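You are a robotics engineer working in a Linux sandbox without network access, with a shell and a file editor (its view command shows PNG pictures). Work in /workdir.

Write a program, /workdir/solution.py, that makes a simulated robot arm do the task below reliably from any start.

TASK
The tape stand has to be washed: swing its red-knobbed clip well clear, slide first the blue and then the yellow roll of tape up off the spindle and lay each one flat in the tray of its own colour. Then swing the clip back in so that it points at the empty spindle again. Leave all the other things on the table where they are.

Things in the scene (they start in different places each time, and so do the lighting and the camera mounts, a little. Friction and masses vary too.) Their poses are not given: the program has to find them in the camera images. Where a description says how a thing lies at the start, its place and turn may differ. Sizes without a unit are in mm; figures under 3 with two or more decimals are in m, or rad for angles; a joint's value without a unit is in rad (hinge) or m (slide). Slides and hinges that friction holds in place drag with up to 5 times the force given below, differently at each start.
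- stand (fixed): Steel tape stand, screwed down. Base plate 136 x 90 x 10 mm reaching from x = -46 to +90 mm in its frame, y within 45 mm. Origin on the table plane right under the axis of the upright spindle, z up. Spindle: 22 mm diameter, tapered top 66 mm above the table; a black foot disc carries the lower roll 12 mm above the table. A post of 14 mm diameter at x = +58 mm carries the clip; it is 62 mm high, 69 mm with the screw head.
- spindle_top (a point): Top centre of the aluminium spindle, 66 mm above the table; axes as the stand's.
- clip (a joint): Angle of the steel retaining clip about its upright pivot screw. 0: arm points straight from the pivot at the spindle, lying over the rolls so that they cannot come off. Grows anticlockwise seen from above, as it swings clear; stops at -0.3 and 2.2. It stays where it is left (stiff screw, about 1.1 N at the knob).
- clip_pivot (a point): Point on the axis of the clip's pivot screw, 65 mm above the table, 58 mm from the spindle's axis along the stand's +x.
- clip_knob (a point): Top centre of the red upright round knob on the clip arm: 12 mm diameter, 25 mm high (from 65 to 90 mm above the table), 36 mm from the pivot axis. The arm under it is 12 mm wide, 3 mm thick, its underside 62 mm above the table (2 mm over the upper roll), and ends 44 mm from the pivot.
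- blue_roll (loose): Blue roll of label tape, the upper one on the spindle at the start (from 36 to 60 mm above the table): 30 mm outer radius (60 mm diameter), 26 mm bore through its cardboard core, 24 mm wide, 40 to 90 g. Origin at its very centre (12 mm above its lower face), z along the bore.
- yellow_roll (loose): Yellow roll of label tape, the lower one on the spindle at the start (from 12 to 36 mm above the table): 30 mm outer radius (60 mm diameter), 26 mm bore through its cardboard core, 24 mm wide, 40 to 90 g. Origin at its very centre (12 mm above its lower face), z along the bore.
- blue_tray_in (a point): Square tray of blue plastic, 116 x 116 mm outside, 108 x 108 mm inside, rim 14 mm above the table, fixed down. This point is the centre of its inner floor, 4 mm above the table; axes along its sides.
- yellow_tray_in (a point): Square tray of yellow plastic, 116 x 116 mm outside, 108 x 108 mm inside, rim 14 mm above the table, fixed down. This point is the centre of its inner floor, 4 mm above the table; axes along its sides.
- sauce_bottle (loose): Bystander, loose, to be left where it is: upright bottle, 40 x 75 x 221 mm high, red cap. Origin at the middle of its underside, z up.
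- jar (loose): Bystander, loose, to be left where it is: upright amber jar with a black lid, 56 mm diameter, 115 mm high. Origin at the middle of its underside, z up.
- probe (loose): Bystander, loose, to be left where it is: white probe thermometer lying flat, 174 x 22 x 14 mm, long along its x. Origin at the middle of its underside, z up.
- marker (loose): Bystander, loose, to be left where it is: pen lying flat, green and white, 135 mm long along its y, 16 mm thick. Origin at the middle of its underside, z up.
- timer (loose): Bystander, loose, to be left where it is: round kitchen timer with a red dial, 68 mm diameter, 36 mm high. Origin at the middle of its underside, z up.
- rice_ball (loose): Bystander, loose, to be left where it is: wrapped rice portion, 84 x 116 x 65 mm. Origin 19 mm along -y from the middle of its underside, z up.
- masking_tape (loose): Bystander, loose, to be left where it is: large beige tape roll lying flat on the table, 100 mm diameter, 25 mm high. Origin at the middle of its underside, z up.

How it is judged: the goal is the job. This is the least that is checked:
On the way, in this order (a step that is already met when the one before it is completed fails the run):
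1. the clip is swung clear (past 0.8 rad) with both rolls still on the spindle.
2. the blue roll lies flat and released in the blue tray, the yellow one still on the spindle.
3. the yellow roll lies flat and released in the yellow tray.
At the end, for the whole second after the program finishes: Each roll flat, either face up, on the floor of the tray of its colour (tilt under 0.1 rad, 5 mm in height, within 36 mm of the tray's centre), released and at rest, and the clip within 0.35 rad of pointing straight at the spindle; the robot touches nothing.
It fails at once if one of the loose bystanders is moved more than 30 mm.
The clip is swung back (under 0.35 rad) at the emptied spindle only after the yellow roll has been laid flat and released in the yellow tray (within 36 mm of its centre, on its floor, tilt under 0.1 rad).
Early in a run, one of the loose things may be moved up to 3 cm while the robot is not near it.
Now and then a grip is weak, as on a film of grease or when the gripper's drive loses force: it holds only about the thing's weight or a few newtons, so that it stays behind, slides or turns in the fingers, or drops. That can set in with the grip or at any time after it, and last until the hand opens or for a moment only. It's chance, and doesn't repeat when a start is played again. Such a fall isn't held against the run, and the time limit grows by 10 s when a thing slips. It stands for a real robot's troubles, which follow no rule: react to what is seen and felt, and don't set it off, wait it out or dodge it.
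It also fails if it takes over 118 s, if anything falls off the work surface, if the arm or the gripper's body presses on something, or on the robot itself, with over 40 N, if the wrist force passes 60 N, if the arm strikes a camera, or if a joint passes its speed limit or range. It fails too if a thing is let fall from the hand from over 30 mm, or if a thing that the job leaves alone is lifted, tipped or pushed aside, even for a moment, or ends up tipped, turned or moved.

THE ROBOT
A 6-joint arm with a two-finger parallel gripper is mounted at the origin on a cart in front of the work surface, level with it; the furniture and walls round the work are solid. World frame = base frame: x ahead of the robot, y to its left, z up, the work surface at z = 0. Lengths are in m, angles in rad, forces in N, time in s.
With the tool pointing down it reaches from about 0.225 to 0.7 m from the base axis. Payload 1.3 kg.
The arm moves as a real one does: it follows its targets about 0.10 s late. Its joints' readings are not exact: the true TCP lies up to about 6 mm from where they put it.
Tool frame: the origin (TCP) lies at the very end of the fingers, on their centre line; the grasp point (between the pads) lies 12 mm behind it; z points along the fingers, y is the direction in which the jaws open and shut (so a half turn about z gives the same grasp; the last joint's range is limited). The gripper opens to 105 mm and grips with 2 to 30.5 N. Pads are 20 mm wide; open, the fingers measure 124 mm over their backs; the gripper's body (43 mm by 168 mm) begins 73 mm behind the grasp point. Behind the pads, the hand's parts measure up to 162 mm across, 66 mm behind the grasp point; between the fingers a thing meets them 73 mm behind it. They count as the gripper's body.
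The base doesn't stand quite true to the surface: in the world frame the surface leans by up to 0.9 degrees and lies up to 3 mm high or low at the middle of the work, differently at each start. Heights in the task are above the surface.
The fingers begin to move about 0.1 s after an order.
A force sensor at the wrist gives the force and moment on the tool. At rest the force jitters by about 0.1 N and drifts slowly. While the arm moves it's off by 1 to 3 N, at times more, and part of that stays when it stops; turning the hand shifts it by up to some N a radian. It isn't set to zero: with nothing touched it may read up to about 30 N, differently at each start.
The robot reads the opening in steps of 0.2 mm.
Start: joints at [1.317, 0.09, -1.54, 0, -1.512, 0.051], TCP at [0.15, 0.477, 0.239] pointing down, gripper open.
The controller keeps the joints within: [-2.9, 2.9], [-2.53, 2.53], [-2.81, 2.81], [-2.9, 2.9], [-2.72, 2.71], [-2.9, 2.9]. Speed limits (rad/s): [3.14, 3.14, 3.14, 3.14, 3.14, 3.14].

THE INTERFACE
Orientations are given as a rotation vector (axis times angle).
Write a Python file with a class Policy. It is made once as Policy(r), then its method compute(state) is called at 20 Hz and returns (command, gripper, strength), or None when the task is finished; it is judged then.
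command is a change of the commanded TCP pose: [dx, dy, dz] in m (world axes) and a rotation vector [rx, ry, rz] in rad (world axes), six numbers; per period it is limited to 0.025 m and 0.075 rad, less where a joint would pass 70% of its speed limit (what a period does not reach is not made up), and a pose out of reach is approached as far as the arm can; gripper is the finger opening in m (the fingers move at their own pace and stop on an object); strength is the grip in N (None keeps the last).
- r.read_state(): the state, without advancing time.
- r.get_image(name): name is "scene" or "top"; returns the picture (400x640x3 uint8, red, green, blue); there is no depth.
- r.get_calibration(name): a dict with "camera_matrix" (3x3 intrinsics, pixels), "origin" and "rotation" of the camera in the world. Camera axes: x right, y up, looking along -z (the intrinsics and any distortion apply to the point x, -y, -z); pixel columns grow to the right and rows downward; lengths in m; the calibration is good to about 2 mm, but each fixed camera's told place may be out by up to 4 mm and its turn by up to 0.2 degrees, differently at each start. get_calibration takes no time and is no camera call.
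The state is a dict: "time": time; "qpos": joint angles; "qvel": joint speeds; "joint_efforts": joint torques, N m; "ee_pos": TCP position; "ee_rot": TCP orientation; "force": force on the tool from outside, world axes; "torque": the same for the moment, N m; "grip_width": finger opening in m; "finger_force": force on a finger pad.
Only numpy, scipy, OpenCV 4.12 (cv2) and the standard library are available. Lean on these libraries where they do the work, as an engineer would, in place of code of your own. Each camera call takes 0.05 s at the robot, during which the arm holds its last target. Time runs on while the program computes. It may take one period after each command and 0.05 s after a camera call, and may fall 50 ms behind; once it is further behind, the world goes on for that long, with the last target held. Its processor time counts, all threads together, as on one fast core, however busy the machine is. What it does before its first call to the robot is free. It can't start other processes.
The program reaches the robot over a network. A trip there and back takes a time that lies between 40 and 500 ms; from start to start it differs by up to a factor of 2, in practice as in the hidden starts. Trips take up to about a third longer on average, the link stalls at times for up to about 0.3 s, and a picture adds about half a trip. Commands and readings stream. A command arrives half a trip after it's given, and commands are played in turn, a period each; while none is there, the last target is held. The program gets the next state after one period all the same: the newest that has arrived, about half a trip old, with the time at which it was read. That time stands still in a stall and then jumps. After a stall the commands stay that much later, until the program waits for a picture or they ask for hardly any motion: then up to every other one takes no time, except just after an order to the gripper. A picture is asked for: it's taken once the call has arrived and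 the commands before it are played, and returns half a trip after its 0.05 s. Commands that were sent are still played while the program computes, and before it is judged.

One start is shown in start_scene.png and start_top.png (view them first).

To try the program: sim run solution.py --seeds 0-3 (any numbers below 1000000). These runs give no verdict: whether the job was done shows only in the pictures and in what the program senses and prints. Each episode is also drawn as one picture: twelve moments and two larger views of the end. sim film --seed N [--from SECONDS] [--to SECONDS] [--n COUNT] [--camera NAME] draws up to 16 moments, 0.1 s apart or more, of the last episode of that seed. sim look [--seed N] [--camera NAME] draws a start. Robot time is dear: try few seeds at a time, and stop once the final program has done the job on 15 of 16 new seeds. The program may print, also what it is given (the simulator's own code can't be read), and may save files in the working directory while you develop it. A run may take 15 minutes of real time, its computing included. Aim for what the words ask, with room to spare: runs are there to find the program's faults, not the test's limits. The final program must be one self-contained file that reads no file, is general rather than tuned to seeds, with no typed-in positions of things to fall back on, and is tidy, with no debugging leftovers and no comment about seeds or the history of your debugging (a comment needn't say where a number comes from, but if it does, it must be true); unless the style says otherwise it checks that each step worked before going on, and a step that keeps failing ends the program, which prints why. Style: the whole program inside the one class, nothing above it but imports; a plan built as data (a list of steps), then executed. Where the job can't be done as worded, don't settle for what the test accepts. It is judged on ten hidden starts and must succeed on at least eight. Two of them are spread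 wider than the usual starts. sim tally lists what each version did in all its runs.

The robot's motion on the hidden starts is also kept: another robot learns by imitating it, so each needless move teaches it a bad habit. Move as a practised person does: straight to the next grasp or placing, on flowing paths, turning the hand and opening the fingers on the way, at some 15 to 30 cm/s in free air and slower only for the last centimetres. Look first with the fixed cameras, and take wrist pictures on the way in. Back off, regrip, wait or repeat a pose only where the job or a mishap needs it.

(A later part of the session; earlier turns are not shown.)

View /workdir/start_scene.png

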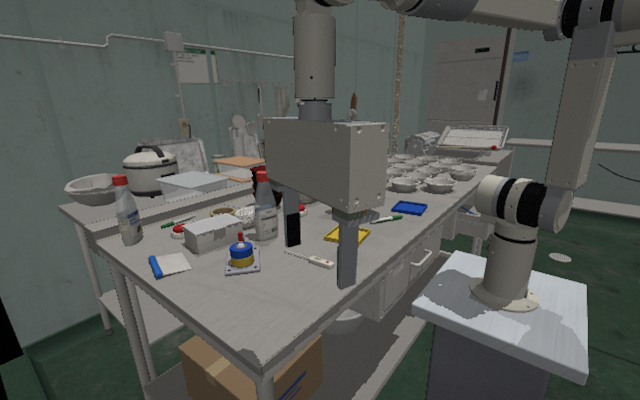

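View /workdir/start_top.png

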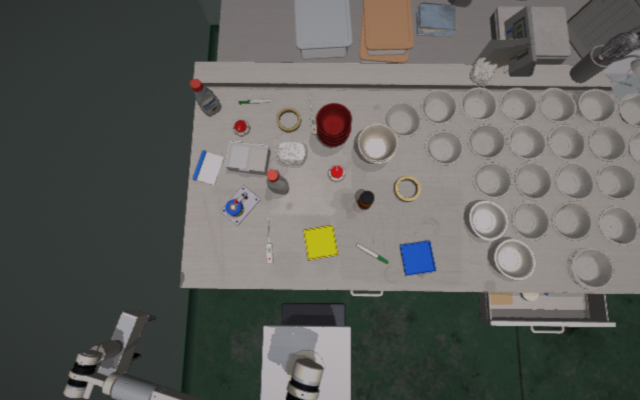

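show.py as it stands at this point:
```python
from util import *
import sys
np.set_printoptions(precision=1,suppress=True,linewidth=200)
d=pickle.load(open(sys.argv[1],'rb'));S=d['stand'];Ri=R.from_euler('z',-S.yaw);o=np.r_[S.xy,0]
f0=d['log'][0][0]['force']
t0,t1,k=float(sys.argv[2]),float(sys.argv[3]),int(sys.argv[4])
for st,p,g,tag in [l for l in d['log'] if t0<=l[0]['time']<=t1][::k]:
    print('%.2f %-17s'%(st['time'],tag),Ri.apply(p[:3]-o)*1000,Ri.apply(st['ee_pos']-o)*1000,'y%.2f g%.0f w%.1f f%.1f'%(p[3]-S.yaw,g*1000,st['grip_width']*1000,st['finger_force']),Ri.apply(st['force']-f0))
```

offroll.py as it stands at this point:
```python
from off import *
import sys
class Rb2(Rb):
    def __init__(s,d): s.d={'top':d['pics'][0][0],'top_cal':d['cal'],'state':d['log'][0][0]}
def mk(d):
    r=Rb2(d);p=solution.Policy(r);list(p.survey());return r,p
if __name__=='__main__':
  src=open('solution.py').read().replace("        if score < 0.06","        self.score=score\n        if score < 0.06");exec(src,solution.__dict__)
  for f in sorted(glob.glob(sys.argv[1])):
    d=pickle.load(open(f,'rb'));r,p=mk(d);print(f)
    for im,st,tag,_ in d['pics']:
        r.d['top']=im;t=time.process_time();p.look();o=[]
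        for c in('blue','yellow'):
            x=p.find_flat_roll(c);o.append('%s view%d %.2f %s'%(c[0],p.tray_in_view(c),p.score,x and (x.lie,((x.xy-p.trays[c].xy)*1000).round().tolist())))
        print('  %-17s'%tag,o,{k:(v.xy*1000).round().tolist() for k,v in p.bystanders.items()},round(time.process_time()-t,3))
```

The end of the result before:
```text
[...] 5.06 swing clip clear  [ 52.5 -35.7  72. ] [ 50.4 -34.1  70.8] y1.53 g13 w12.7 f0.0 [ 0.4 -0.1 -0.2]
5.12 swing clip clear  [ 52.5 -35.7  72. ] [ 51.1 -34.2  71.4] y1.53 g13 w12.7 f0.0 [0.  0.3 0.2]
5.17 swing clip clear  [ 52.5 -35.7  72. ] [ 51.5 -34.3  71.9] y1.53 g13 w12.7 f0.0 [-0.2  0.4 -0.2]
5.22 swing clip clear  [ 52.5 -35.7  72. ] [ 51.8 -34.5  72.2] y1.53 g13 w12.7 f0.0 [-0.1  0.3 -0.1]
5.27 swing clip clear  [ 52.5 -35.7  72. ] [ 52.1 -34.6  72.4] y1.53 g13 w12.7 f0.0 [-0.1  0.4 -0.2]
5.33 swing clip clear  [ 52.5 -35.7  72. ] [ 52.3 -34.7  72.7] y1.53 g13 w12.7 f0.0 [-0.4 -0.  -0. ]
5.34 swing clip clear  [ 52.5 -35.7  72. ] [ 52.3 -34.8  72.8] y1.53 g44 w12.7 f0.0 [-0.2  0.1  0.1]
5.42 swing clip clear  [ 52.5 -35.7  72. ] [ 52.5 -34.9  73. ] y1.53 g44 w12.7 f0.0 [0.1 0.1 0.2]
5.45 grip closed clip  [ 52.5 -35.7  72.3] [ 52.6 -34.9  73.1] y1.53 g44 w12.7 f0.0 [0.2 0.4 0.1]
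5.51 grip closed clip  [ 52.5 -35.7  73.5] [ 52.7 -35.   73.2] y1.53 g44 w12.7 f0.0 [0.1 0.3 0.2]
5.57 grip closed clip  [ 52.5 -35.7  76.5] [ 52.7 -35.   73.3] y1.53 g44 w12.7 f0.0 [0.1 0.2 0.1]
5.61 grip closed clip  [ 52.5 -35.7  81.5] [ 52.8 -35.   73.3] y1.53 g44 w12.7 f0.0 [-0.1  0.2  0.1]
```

```bash
cd /workdir; python3 show.py logs/j_43685.pkl 7.8 12.2 2 | cut -c1-130; python3 - <<'E'
from offroll import *
ims=[]
for f in sorted(glob.glob('logs/j_*')):
    d=pickle.load(open(f,'rb'));r,p=mk(d);print(f,p.stand,p.clip,p.felt,{k:v.xy for k,v in p.bystanders.items()},[(x[2],round(x[1]['time'],1)) for x in d['pics']])
    c=p.project(p.stand.xy,.04)
    for k,x in enumerate(d['pics'][:4]):
        z=zoom(x[0],c,40,6)
        if k==0:
            for xy,h in [(p.stand_point(s)-p.felt,.011) for s in p.SCREWS]+[(p.stand.xy,.064),(p.stand_point(p.PIVOT)-p.felt,.069),(p.knob_point(p.clip)-p.felt,.085)]:
                cv2.circle(z,((p.project(xy,h)-c+40)*6).round().astype(int).tolist(),3,(0,255,0),-1)
        ims.append(z)
save('v.png',grid(ims,4))
E
```

View /workdir/v.png

View /workdir/pics/film_63_103.png

```text
7.80 grip blue         [ 0.2  4.  46.3] [  4.8  -1.  103.8] y0.35 g86 w85.9 f0.0 [-0.  -0.2  0.7]
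7.92 grip blue         [ 0.2  4.  41.7] [ 1.7  0.2 87.4] y0.35 g86 w86.1 f0.0 [-0.5  0.4  1.2]
8.00 grip blue         [ 0.2  4.  41. ] [ 1.4  0.7 73.5] y0.35 g86 w86.1 f0.0 [0.1 0.1 0.6]
8.12 grip blue         [ 0.2  4.  41. ] [ 1.2  1.7 57.2] y0.35 g45 w86.1 f0.0 [-0.6 -0.2 -0.7]
8.60 grip blue         [ 0.2  4.  41. ] [-4.2 -2.3 46.2] y0.35 g45 w58.1 f20.7 [ -7.1 -10.4   5. ]
8.71 lay blue          [ 1.   1.7 41.3] [-4.2 -2.3 46.2] y0.35 g45 w58.1 f20.8 [ -7.6 -10.3   5. ]
8.81 lay blue          [ 1.   1.7 45.5] [-4.2 -2.3 46.2] y0.35 g45 w58.1 f20.8 [ -7.7 -10.2   4.9]
8.89 lay blue          [ 1.   1.7 56. ] [-4.2 -2.3 46.2] y0.35 g45 w58.1 f20.8 [ -7.6 -10.4   4.9]
9.00 lay blue          [ 1.   1.7 68. ] [-4.2 -2.4 46.2] y0.35 g45 w58.1 f21.1 [-7.4 -7.3  7.2]
9.09 lay blue          [ 1.   1.7 80. ] [-4.2 -2.4 46.3] y0.35 g45 w58.1 f21.0 [-7.2 -8.1  4.1]
9.21 lay blue          [ 1.1  1.8 92. ] [-4.5 -1.4 47.1] y0.35 g45 w58.1 f23.0 [-10.3 -18.6  -9.4]
9.30 lay blue          [  3.3   3.5 102.3] [-4.5 -0.9 49.2] y0.35 g45 w58.1 f25.7 [-10.5 -33.4 -28.9]
9.40 lay blue          [ 12.2  10.6 110.5] [-2.4 -1.1 61.3] y0.35 g45 w49.3 f11.5 [  0.8 -15.8  -2.6]
9.50 grip blue         [ 12.2  10.6 110.5] [-1.9  5.1 74.4] y0.35 g86 w45.7 f0.1 [-0.8  0.2 -1. ]
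9.61 grip blue         [ 12.1  10.5 112. ] [-0.1  6.6 87. ] y0.35 g86 w45.0 f0.0 [-1.1 -0.  -0.3]
9.70 grip blue         [ 10.3   9.1 117.5] [ 4.   7.1 99.3] y0.35 g86 w45.0 f0.0 [ 0.2  0.6 -0.6]
9.81 grip blue         [  6.2   5.9 119.4] [ 11.3   8.5 111.1] y0.35 g86 w45.9 f0.0 [0.1 0.5 0.7]
9.89 grip blue         [  3.2   3.5 113.2] [ 12.6   9.4 112.4] y0.35 g86 w59.0 f0.0 [-0.   0.  -0.1]
10.00 grip blue         [ 1.5  2.2 97.9] [ 12.6  11.2 112.5] y0.35 g86 w80.7 f0.0 [ 0.1 -0.4 -0.1]
10.10 grip blue         [ 1.   1.8 77.5] [ 11.2  10.5 116.4] y0.35 g86 w85.4 f0.0 [ 0.4  0.3 -0.1]
10.21 grip blue         [ 1.   1.7 61.4] [  6.9   5.2 121.2] y0.35 g86 w85.9 f0.0 [-0.1  0.5  0.9]
10.31 grip blue         [ 1.   1.7 50.5] [  3.6   1.7 113.4] y0.35 g86 w85.9 f0.0 [-0.3 -0.2  0.6]
10.41 grip blue         [ 1.   1.7 43.5] [ 1.8 -0.8 97. ] y0.35 g86 w86.1 f0.0 [-0.4 -0.8 -0.8]
10.50 grip blue         [ 1.   1.7 41.1] [ 1.3 -0.2 78.2] y0.35 g86 w86.1 f0.0 [ 0.  -0.1 -1.3]
10.60 grip blue         [ 1.   1.7 41. ] [ 1.3  0.5 62.1] y0.35 g45 w86.1 f0.0 [-0.1  0.3 -0.4]
11.07 grip blue         [ 1.   1.7 41. ] [-0.4  0.4 42. ] y0.35 g45 w66.2 f18.1 [-7.  -0.7  1.5]
11.18 lay blue          [ 1.   1.7 41.3] [-1.   0.9 42. ] y0.35 g45 w64.9 f18.0 [-3.2  1.4  2.4]
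11.28 lay blue          [ 1.   1.7 45.5] [-1.  1. 42.] y0.35 g45 w64.6 f18.0 [-3.2  1.6  2.9]
11.39 lay blue          [ 1.   1.7 56. ] [-1.1  1.  42. ] y0.35 g45 w64.4 f18.0 [-3.   1.5  3.4]
11.48 lay blue          [ 1.   1.7 68. ] [-1.1  1.1 42. ] y0.35 g45 w64.4 f18.0 [-2.9  1.2  3.5]
11.57 lay blue          [ 1.   1.7 80. ] [-1.1  1.2 42.1] y0.35 g45 w64.4 f18.0 [-4.  -3.4  0.8]
11.69 lay blue          [ 1.1  1.8 92. ] [-1.5  2.3 43.2] y0.35 g45 w64.2 f18.0 [ -7.8 -17.3 -17.9]
11.79 lay blue          [  3.3   3.5 102.3] [-2.2  8.9 47.6] y0.35 g45 w52.4 f4.0 [-2.2 -5.5 -7.7]
11.88 lay blue          [  6.7   6.3 106.6] [-0.8  6.9 61.6] y0.35 g45 w46.1 f1.8 [-0.2 -3.3 -4.2]
logs/j_43685.pkl namespace(xy=array([ 0.437, -0.381]), yaw=np.float64(0.8973227992541882)) -0.18921169384770672 [-0.003  0.003] {'bottle': array([0.614, 0.177]), 'jar': array([ 0.611, -0.194])} [('survey', 0.0), ('grip closed clip', 4.3), ('grip blue', 8.1), ('grip blue', 10.7)]
logs/j_50316.pkl namespace(xy=array([0.503, 0.036]), yaw=np.float64(0.1336825889001456)) 0.17793171110824213 [-0.004 -0.   ] {'bottle': array([0.604, 0.172]), 'jar': array([ 0.551, -0.078])} [('survey', 0.0), ('grip closed clip', 3.2), ('grip closed clip', 6.9), ('grip closed clip', 9.0)]
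```

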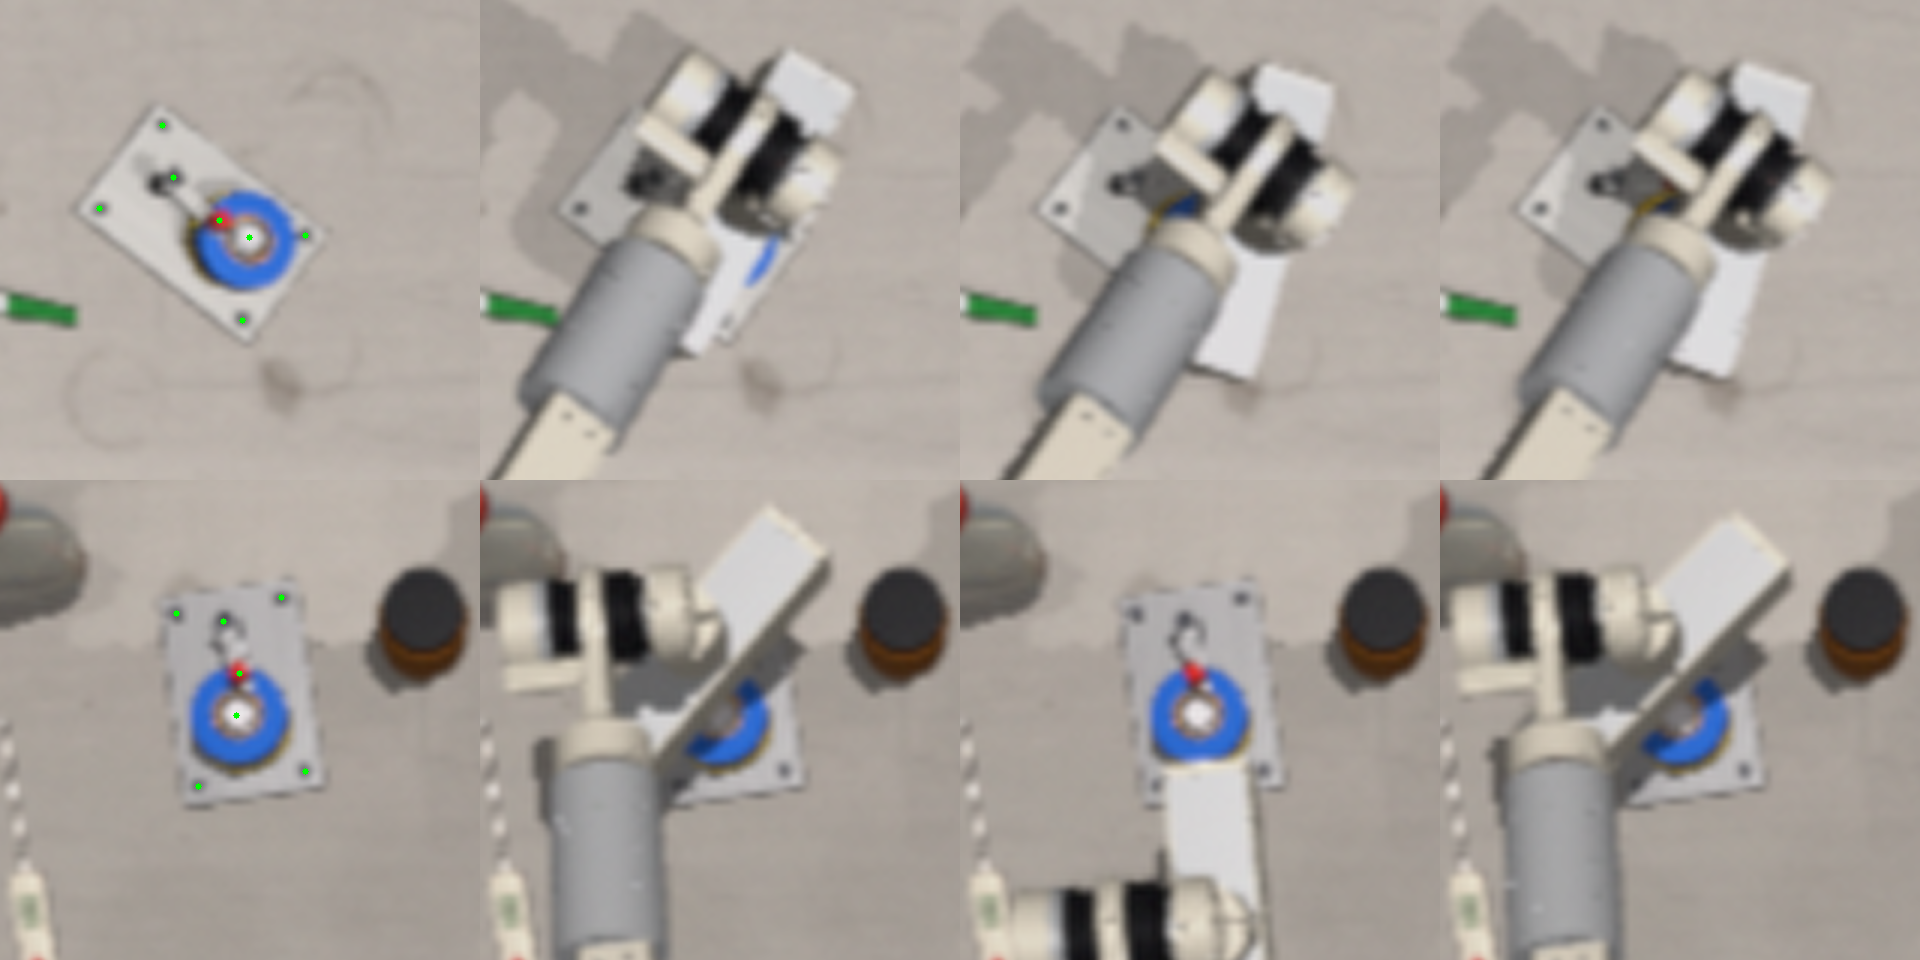

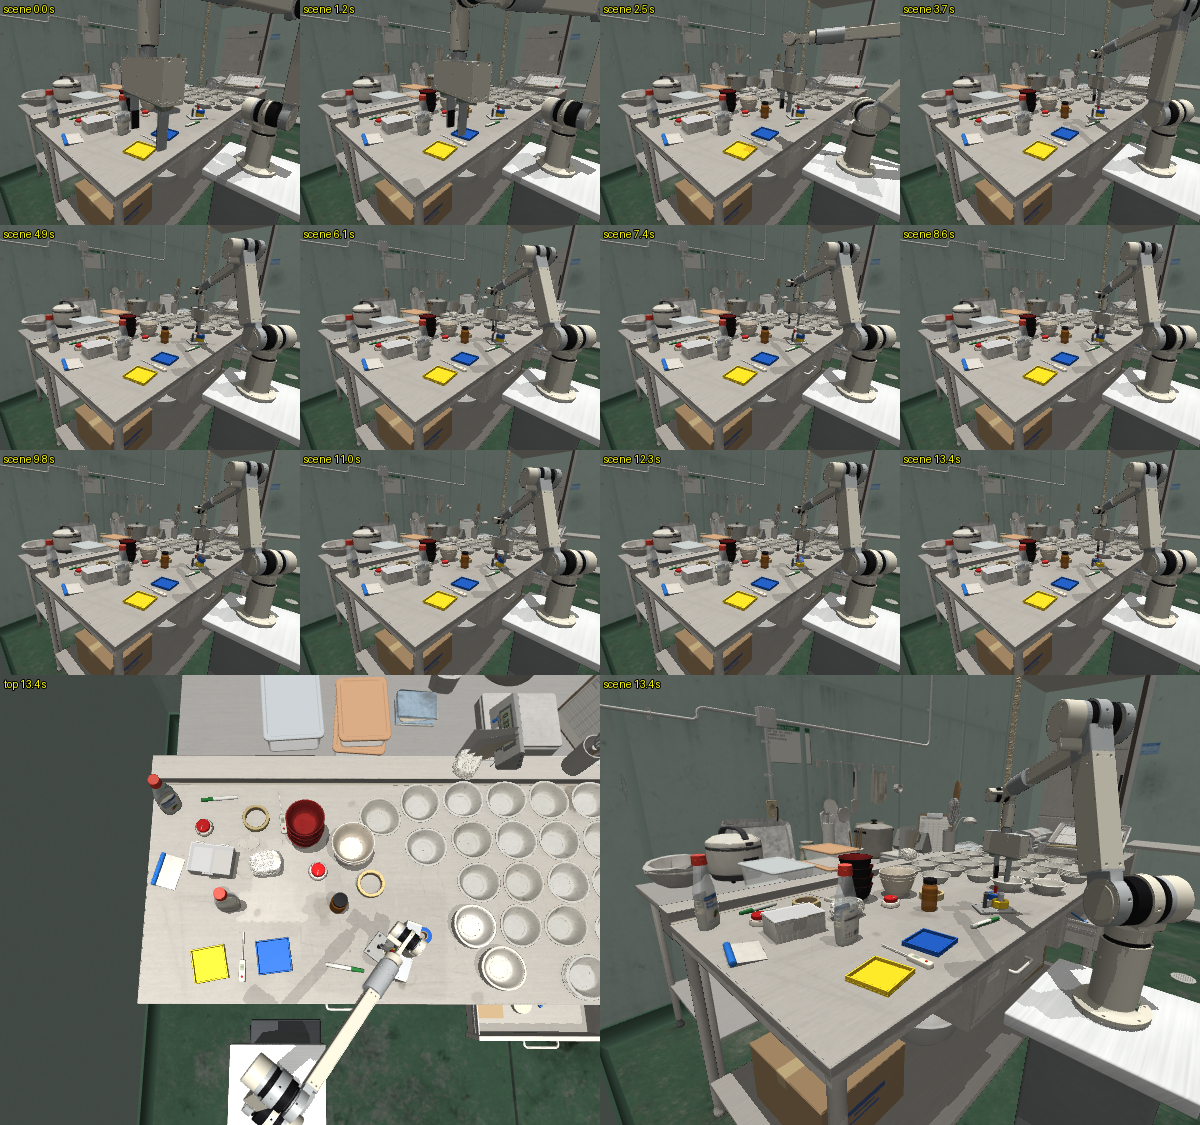

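```bash
cd /workdir; cat > hand.py <<'E'
from offroll import *
from scipy import ndimage
def items(pats):
    for f in sorted(sum([glob.glob(g) for g in pats],[])):
        d=pickle.load(open(f,'rb'));r,p=mk(d);T=np.array([l[0]['time'] for l in d['log']])
        for im,st,tag,pose in d['pics']:
            if abs(pose[4])>0.01: continue
            k=np.searchsorted(T,st['time'],side='right')
            s=st if tag=='survey' or k>=len(T) else d['log'][k][0]
            if k>=len(T): continue
            yield f,p,im,s,tag
def score(p,im,s,w,l,h,G,x0=0):
    Rm=R.from_rotvec(s['ee_rot']);f=im.astype('f4').mean(2);f=np.log(f+20)
    pts=[];nr=[]
    for sg in(-1,1):
        for y in np.linspace(-l/2+.004,l/2-.004,24): pts.append([x0+sg*w/2,y,-h]);nr.append([sg,0,0])
        for x in np.linspace(-w/2+.003,w/2-.003,12): pts.append([x0+x,sg*l/2,-h]);nr.append([0,sg,0])
    P=s['ee_pos']+Rm.apply(pts);N=Rm.apply(nr)[:,:2]*.002
    z=P[:,2].mean();Q=P[None,:,:2]+G[:,None]
    g=p.sample(f,Q-N,z)-p.sample(f,Q+N,z)
    return np.sqrt(np.abs(g.reshape(len(G),-1,6).mean(2))).mean(1)
if __name__=='__main__':
    I=[x for x in items(['logs/[bej]_*']) if x[4] in('grip closed clip','grip blue','grip open clip')]
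    G=np.mgrid[-.016:.016:22j,-.016:.016:22j].reshape(2,-1).T
    print(len(I))
    for w,l,h in [(.043,.168,h) for h in(.13,.14,.15,.16,.17,.18,.19)]+[(w,.168,.16) for w in(.04,.046,.05,.055)]+[(.043,l,.16) for l in(.16,.164,.172,.176)]:
        S=[score(p,im,s,w,l,h,G) for f,p,im,s,t in I];B=np.array([G[x.argmax()] for x in S])*1000
        out=np.array([(s['ee_pos'][:2]-p.camera['origin'][:2])/1.2 for f,p,im,s,t in I])
        print(w,l,h,round(np.mean([x.max() for x in S]),4),B.mean(0),B.std(0),(B*out).sum()/(out**2).sum())
    ims=[]
    for f,p,im,s,t in I[:20]:
        c=p.project(s['ee_pos'][:2],s['ee_pos'][2]+.16);z=zoom(im,c,40,4.5);Rm=R.from_rotvec(s['ee_rot'])
        for h,col in((.085,(0,255,0)),(.16,(255,0,0))):
            P=s['ee_pos']+Rm.apply([[.0215,.084,-h],[-.0215,.084,-h],[-.0215,-.084,-h],[.0215,-.084,-h]])
            cv2.polylines(z,[((p.project(P[:,:2],P[:,2].mean())-c+40)*4.5).round().astype('i4')],True,col)
        ims.append(z)
    save('v.png',grid(ims,5))
E
python3 hand.py
```

View /workdir/v.png

```text
30
0.043 0.168 0.13 0.3653 [5.029 0.356] [5.666 8.063] 19.321487703840873
0.043 0.168 0.14 0.3693 [ 2.997 -0.508] [5.434 7.006] 12.376293189744908
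0.043 0.168 0.15 0.3711 [ 2.083 -0.457] [4.065 6.113] 6.946734450812397
0.043 0.168 0.16 0.3773 [1.625 0.051] [4.428 5.186] 1.4673205053649265
0.043 0.168 0.17 0.3821 [0.305 0.762] [3.522 5.809] -8.201167766120577
0.043 0.168 0.18 0.3816 [-1.575  1.371] [3.238 6.934] -18.179843354125946
0.043 0.168 0.19 0.3774 [-3.556  0.965] [3.608 7.993] -25.72270332882083
0.04 0.168 0.16 0.3666 [ 0.711 -1.27 ] [4.874 4.694] 0.11001206702459466
0.046 0.168 0.16 0.3744 [1.981 0.711] [3.394 5.242] -0.2515377751494157
0.05 0.168 0.16 0.3547 [2.743 0.863] [3.652 5.422] 4.291582994342804
0.055 0.168 0.16 0.3411 [3.86  1.422] [5.182 6.627] 4.526982234928183
0.043 0.16 0.16 0.3723 [ 1.371 -0.203] [5.418 6.362] -3.9011682672718293
0.043 0.164 0.16 0.3716 [1.117 0.152] [4.121 4.955] -0.9788013349274833
0.043 0.172 0.16 0.3747 [0.965 0.   ] [4.701 5.405] -1.635070254230255
0.043 0.176 0.16 0.3605 [ 1.829 -0.254] [5.877 6.481] 0.10234335016836735
```

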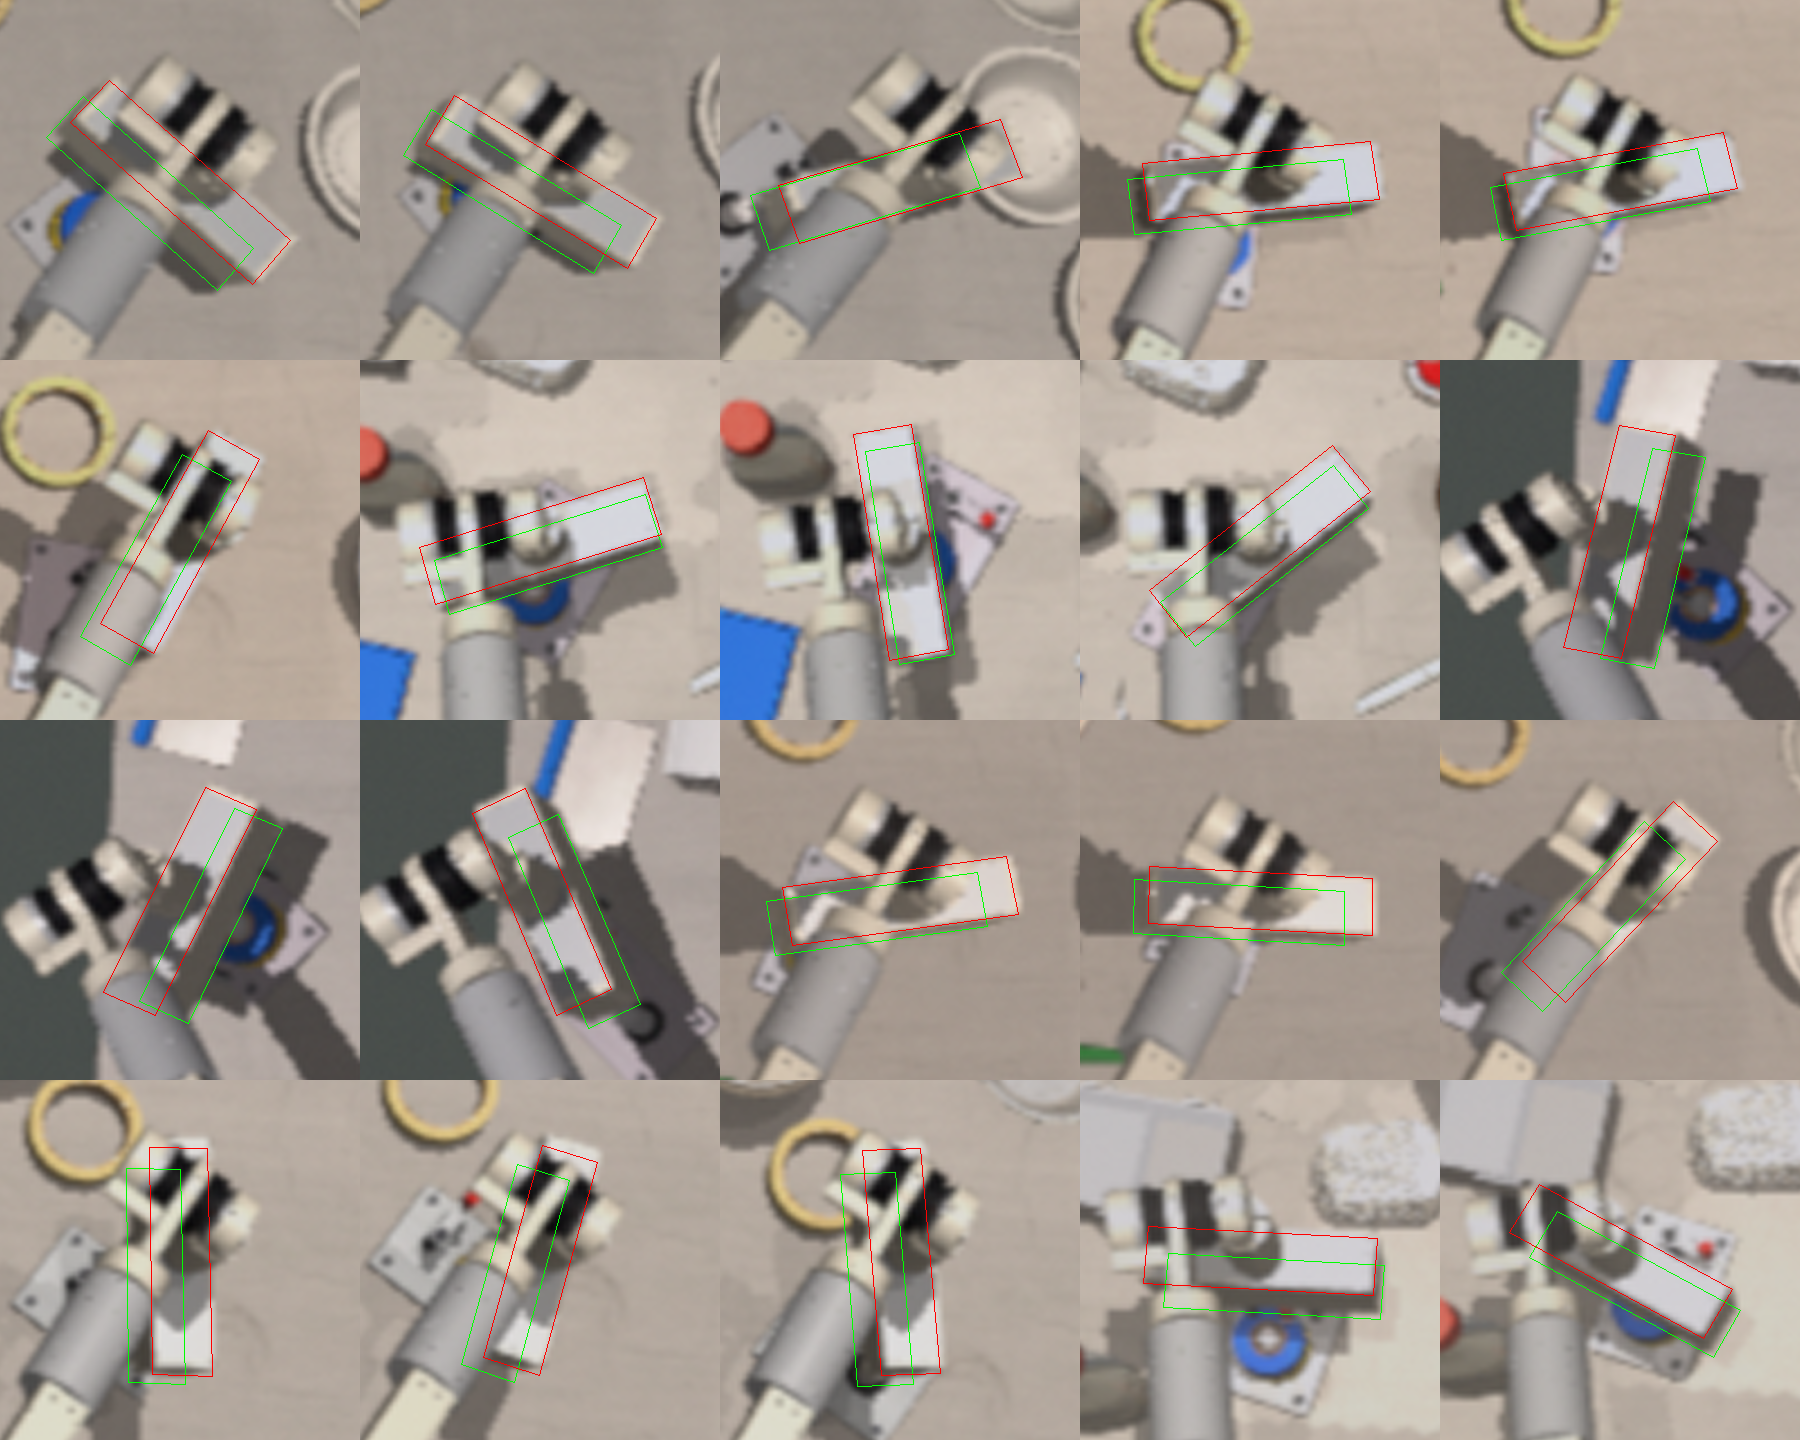

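```bash
cd /workdir; cat > band.py <<'E'
from hand import *
I=[x for x in items(['logs/[abcefgj]_*'])]
rows=[];ims=[]
for f,p,im,s,t in I:
    q=s['qpos'][0];H=s['ee_pos'][2]+.36
    g=np.mgrid[.07:-.07:141j,.11:-.05:161j];xy=s['ee_pos'][:2]+p.turned(g,q)
    z=np.dstack([p.sample(im[...,k].astype('f4'),xy,H) for k in range(3)]).astype('u1')
    if t in('survey','grip closed clip','grip open clip') and len(ims)<60: 
        z=cv2.resize(z,None,fx=1.3,fy=1.3);cv2.circle(z,(143,91),2,(255,0,0),-1);ims.append(z)
save('v.png',grid(ims,9))
d=pickle.load(open('exp/e42081.pkl','rb'));n,im,st,_=d['pics'][1]
d2=pickle.load(open('exp/e50308.pkl','rb'));o=[]
for d in(d2,pickle.load(open('exp/e47747.pkl','rb'))):
    n,im,st,_=d['pics'][3];c=proj(d['cal'][n],st['ee_pos']+[0,0,.25]);z=zoom(im,c,70,6)
    for h in np.arange(0,.41,.02):
        u=((proj(d['cal'][n],st['ee_pos']+[0,0,h])-c+70)*6).astype(int).tolist();cv2.circle(z,u,2,(255,0,0),-1);cv2.putText(z,'%.2f'%h,(u[0]+5,u[1]),0,.4,(0,255,0))
    o.append(z)
save('w.png',np.hstack(o))
E
python3 band.py
```

View /workdir/v.png

View /workdir/w.png

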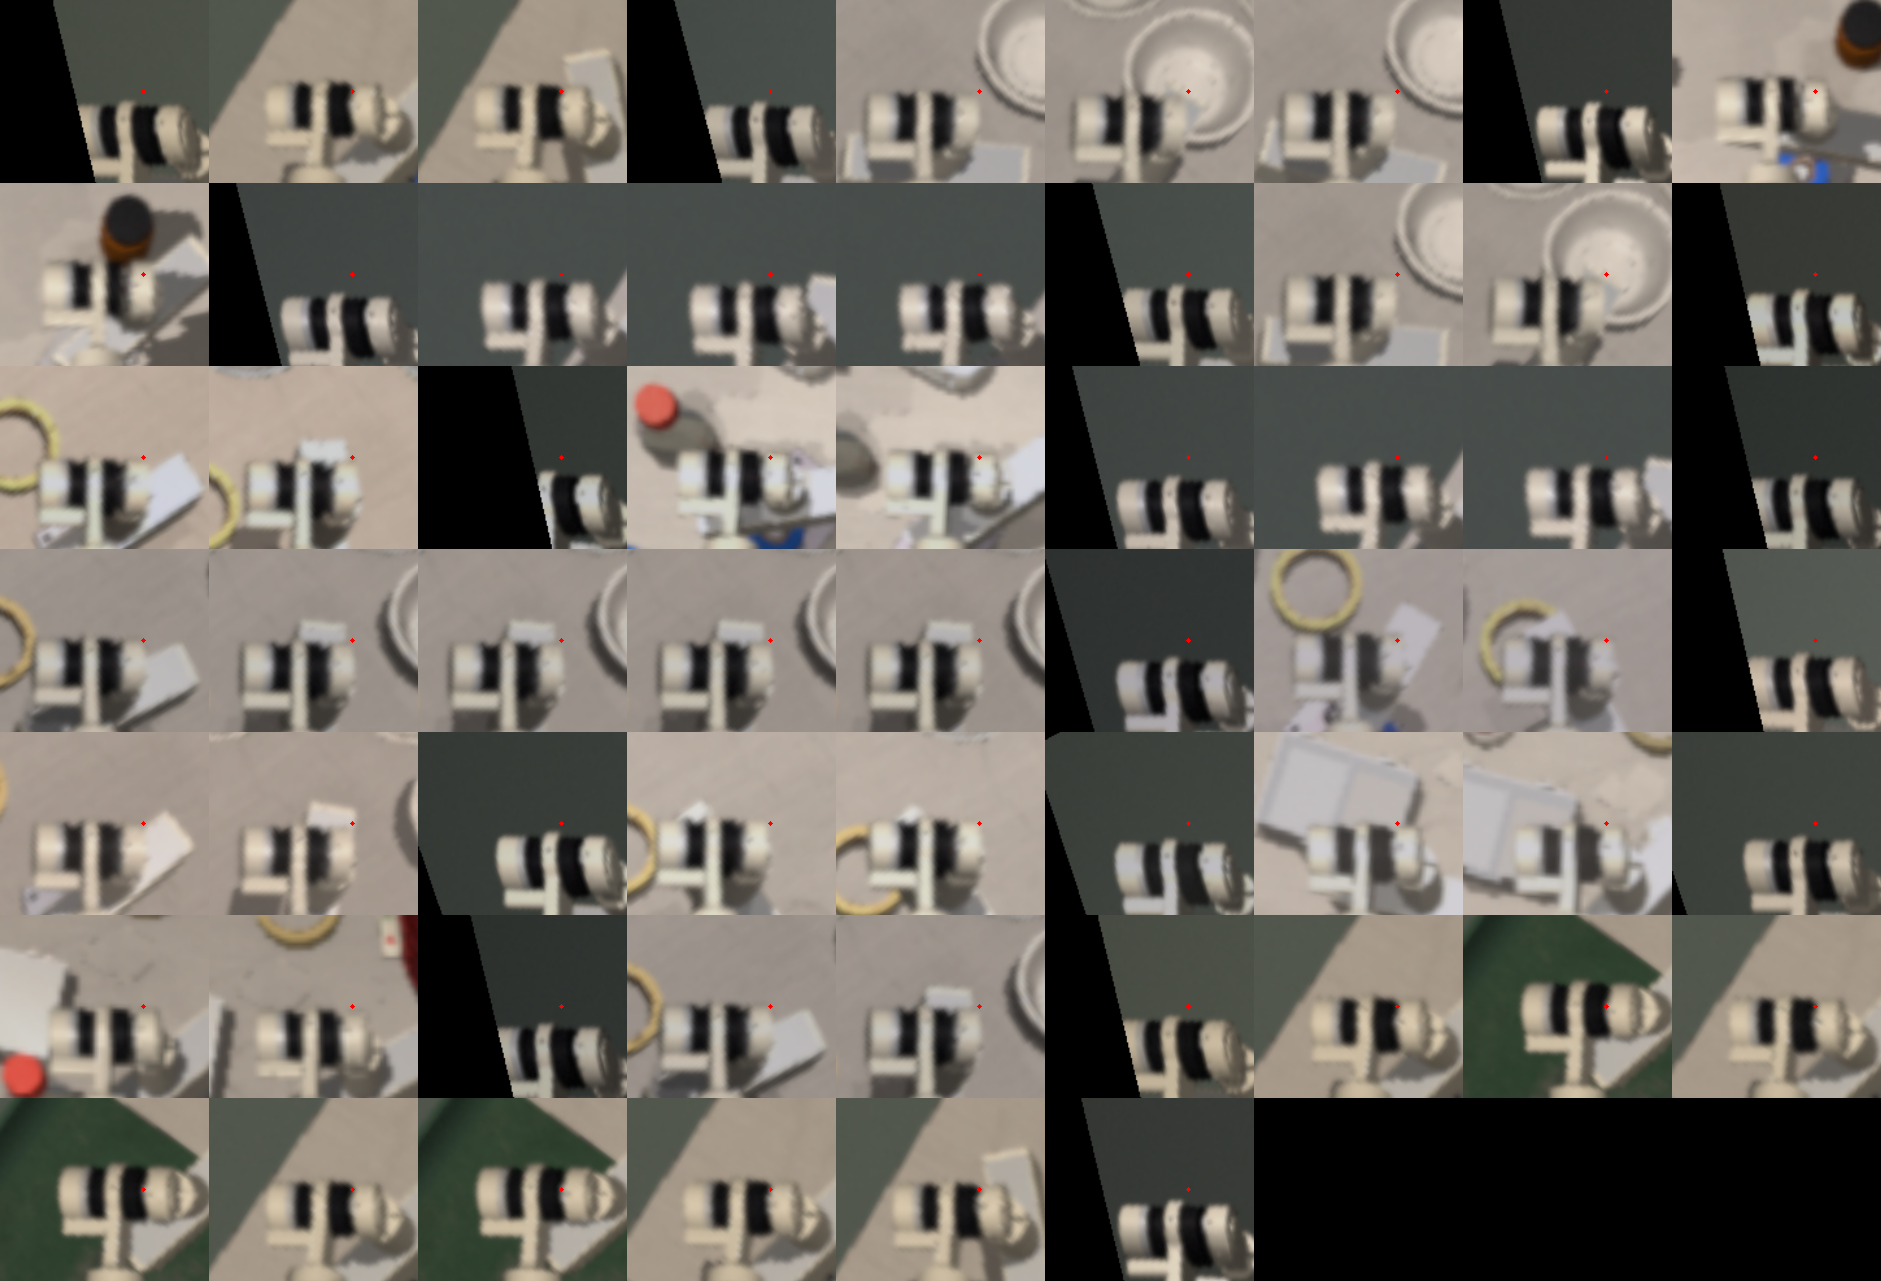

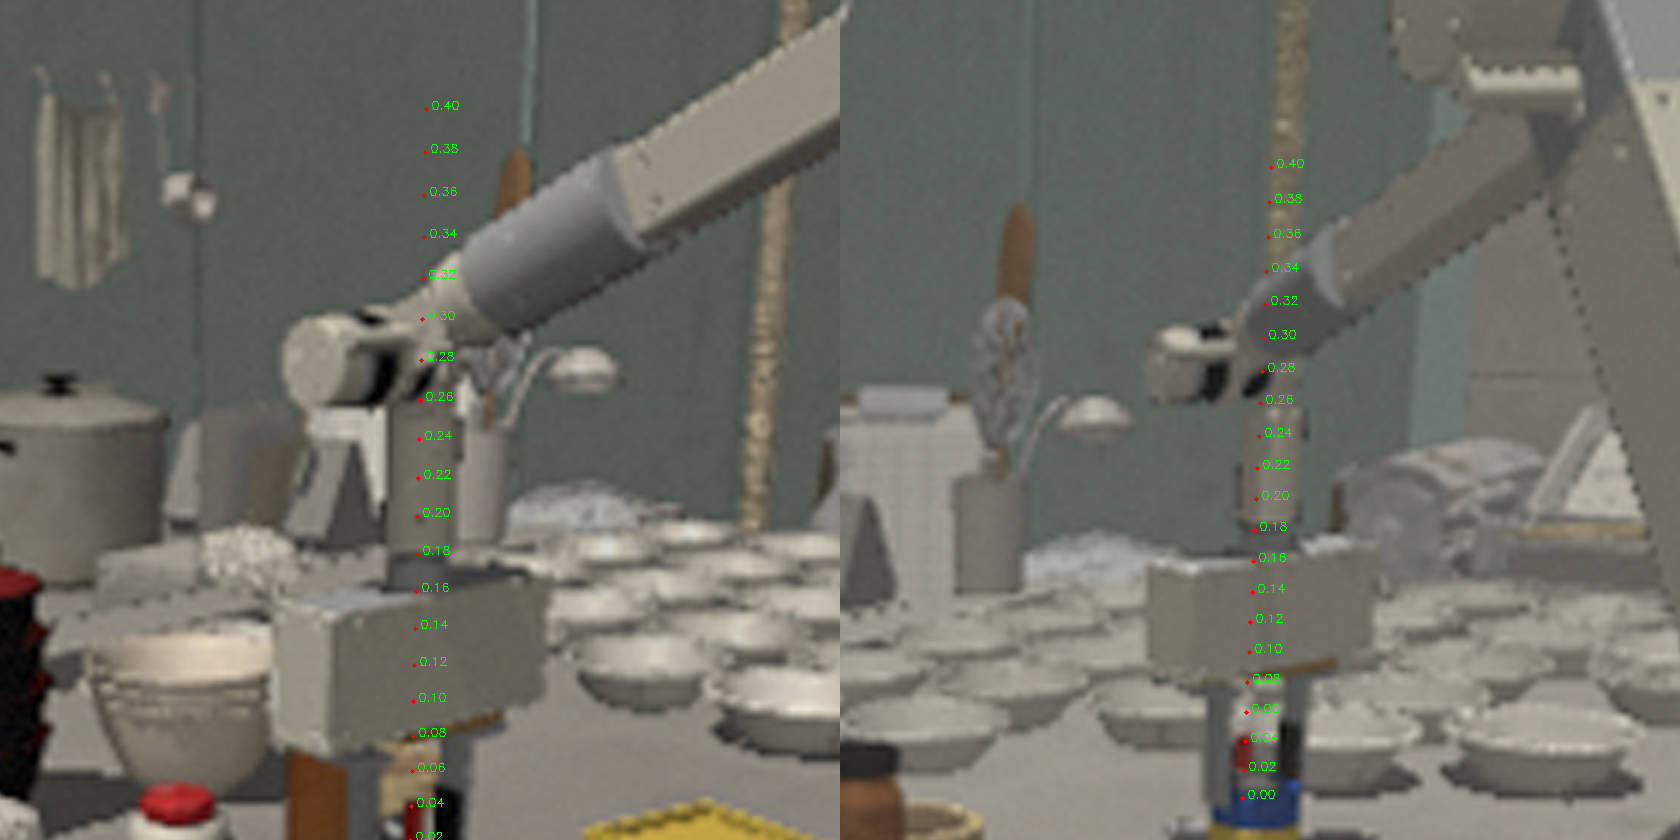

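```bash
cd /workdir; cat > band2.py <<'E'
from hand import *
H=.28;RAD=.021
def frame(p,s):
    q=s['qpos'][0];u=np.array([-np.sin(q),np.cos(q),0]);c=s['ee_pos']+[0,0,H]
    v=p.camera['origin']-c;n=np.cross(u,v);n/=np.linalg.norm(n);v=np.cross(n,u)
    return c,u,n,v
def samp(p,f,P): return ndimage.map_coordinates(f,np.moveaxis(proj(p.camera,P),-1,0)[::-1],order=1)
if __name__=='__main__':
  I=[x for x in items(['logs/[abcefgj]_*']) if x[4] in('grip closed clip','grip blue','grip open clip')]
  Y=np.arange(-.03,.09,.0005);prof=[]
  for f,p,im,s,t in I:
    c,u,n,v=frame(p,s);g=im.astype('f4').mean(2)
    a=np.mean([samp(p,g,c+Y[:,None]*u+RAD*(np.cos(k)*v+np.sin(k)*n)) for k in(-.3,0,.3)],0);prof.append(a/a.max())
  prof=np.array(prof);ref=np.median(prof,0)
  for _ in range(3):
    sh=[max(range(-24,25),key=lambda k:np.roll(a-a.mean(),k)@(ref-ref.mean())) for a in prof];sh=np.array(sh)-int(np.mean(sh));ref=np.mean([np.roll(a,k) for a,k in zip(prof,sh)],0)
  d=np.gradient(ref)
  print([(round(Y[i]*1000,1),round(d[i],3)) for i in range(1,len(Y)-1) if abs(d[i])>.012 and abs(d[i])>=abs(d[i-1]) and abs(d[i])>abs(d[i+1])],np.std(sh)/2)
  ims=[]
  for (f,p,im,s,t),k in list(zip(I,sh))[::3][:24]:
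    c,u,n,v=frame(p,s);X=np.arange(-.04,.04,.0005)
    z=np.dstack([samp(p,im[...,j].astype('f4'),c+(Y[None,::-1,None]-k*.0005)*u+X[:,None,None]*n) for j in range(3)]).astype('u1');z[[38,122]]=(255,0,0);ims.append(z)
  save('v.png',grid(ims,6))
E
python3 band2.py
```

View /workdir/v.png

```text
[(np.float64(-28.5), np.float32(0.021)), (np.float64(-9.0), np.float32(0.021)), (np.float64(10.5), np.float32(-0.051)), (np.float64(29.0), np.float32(0.071)), (np.float64(41.5), np.float32(-0.067)), (np.float64(56.0), np.float32(0.059)), (np.float64(79.0), np.float32(-0.027))] 2.892816787336658
```

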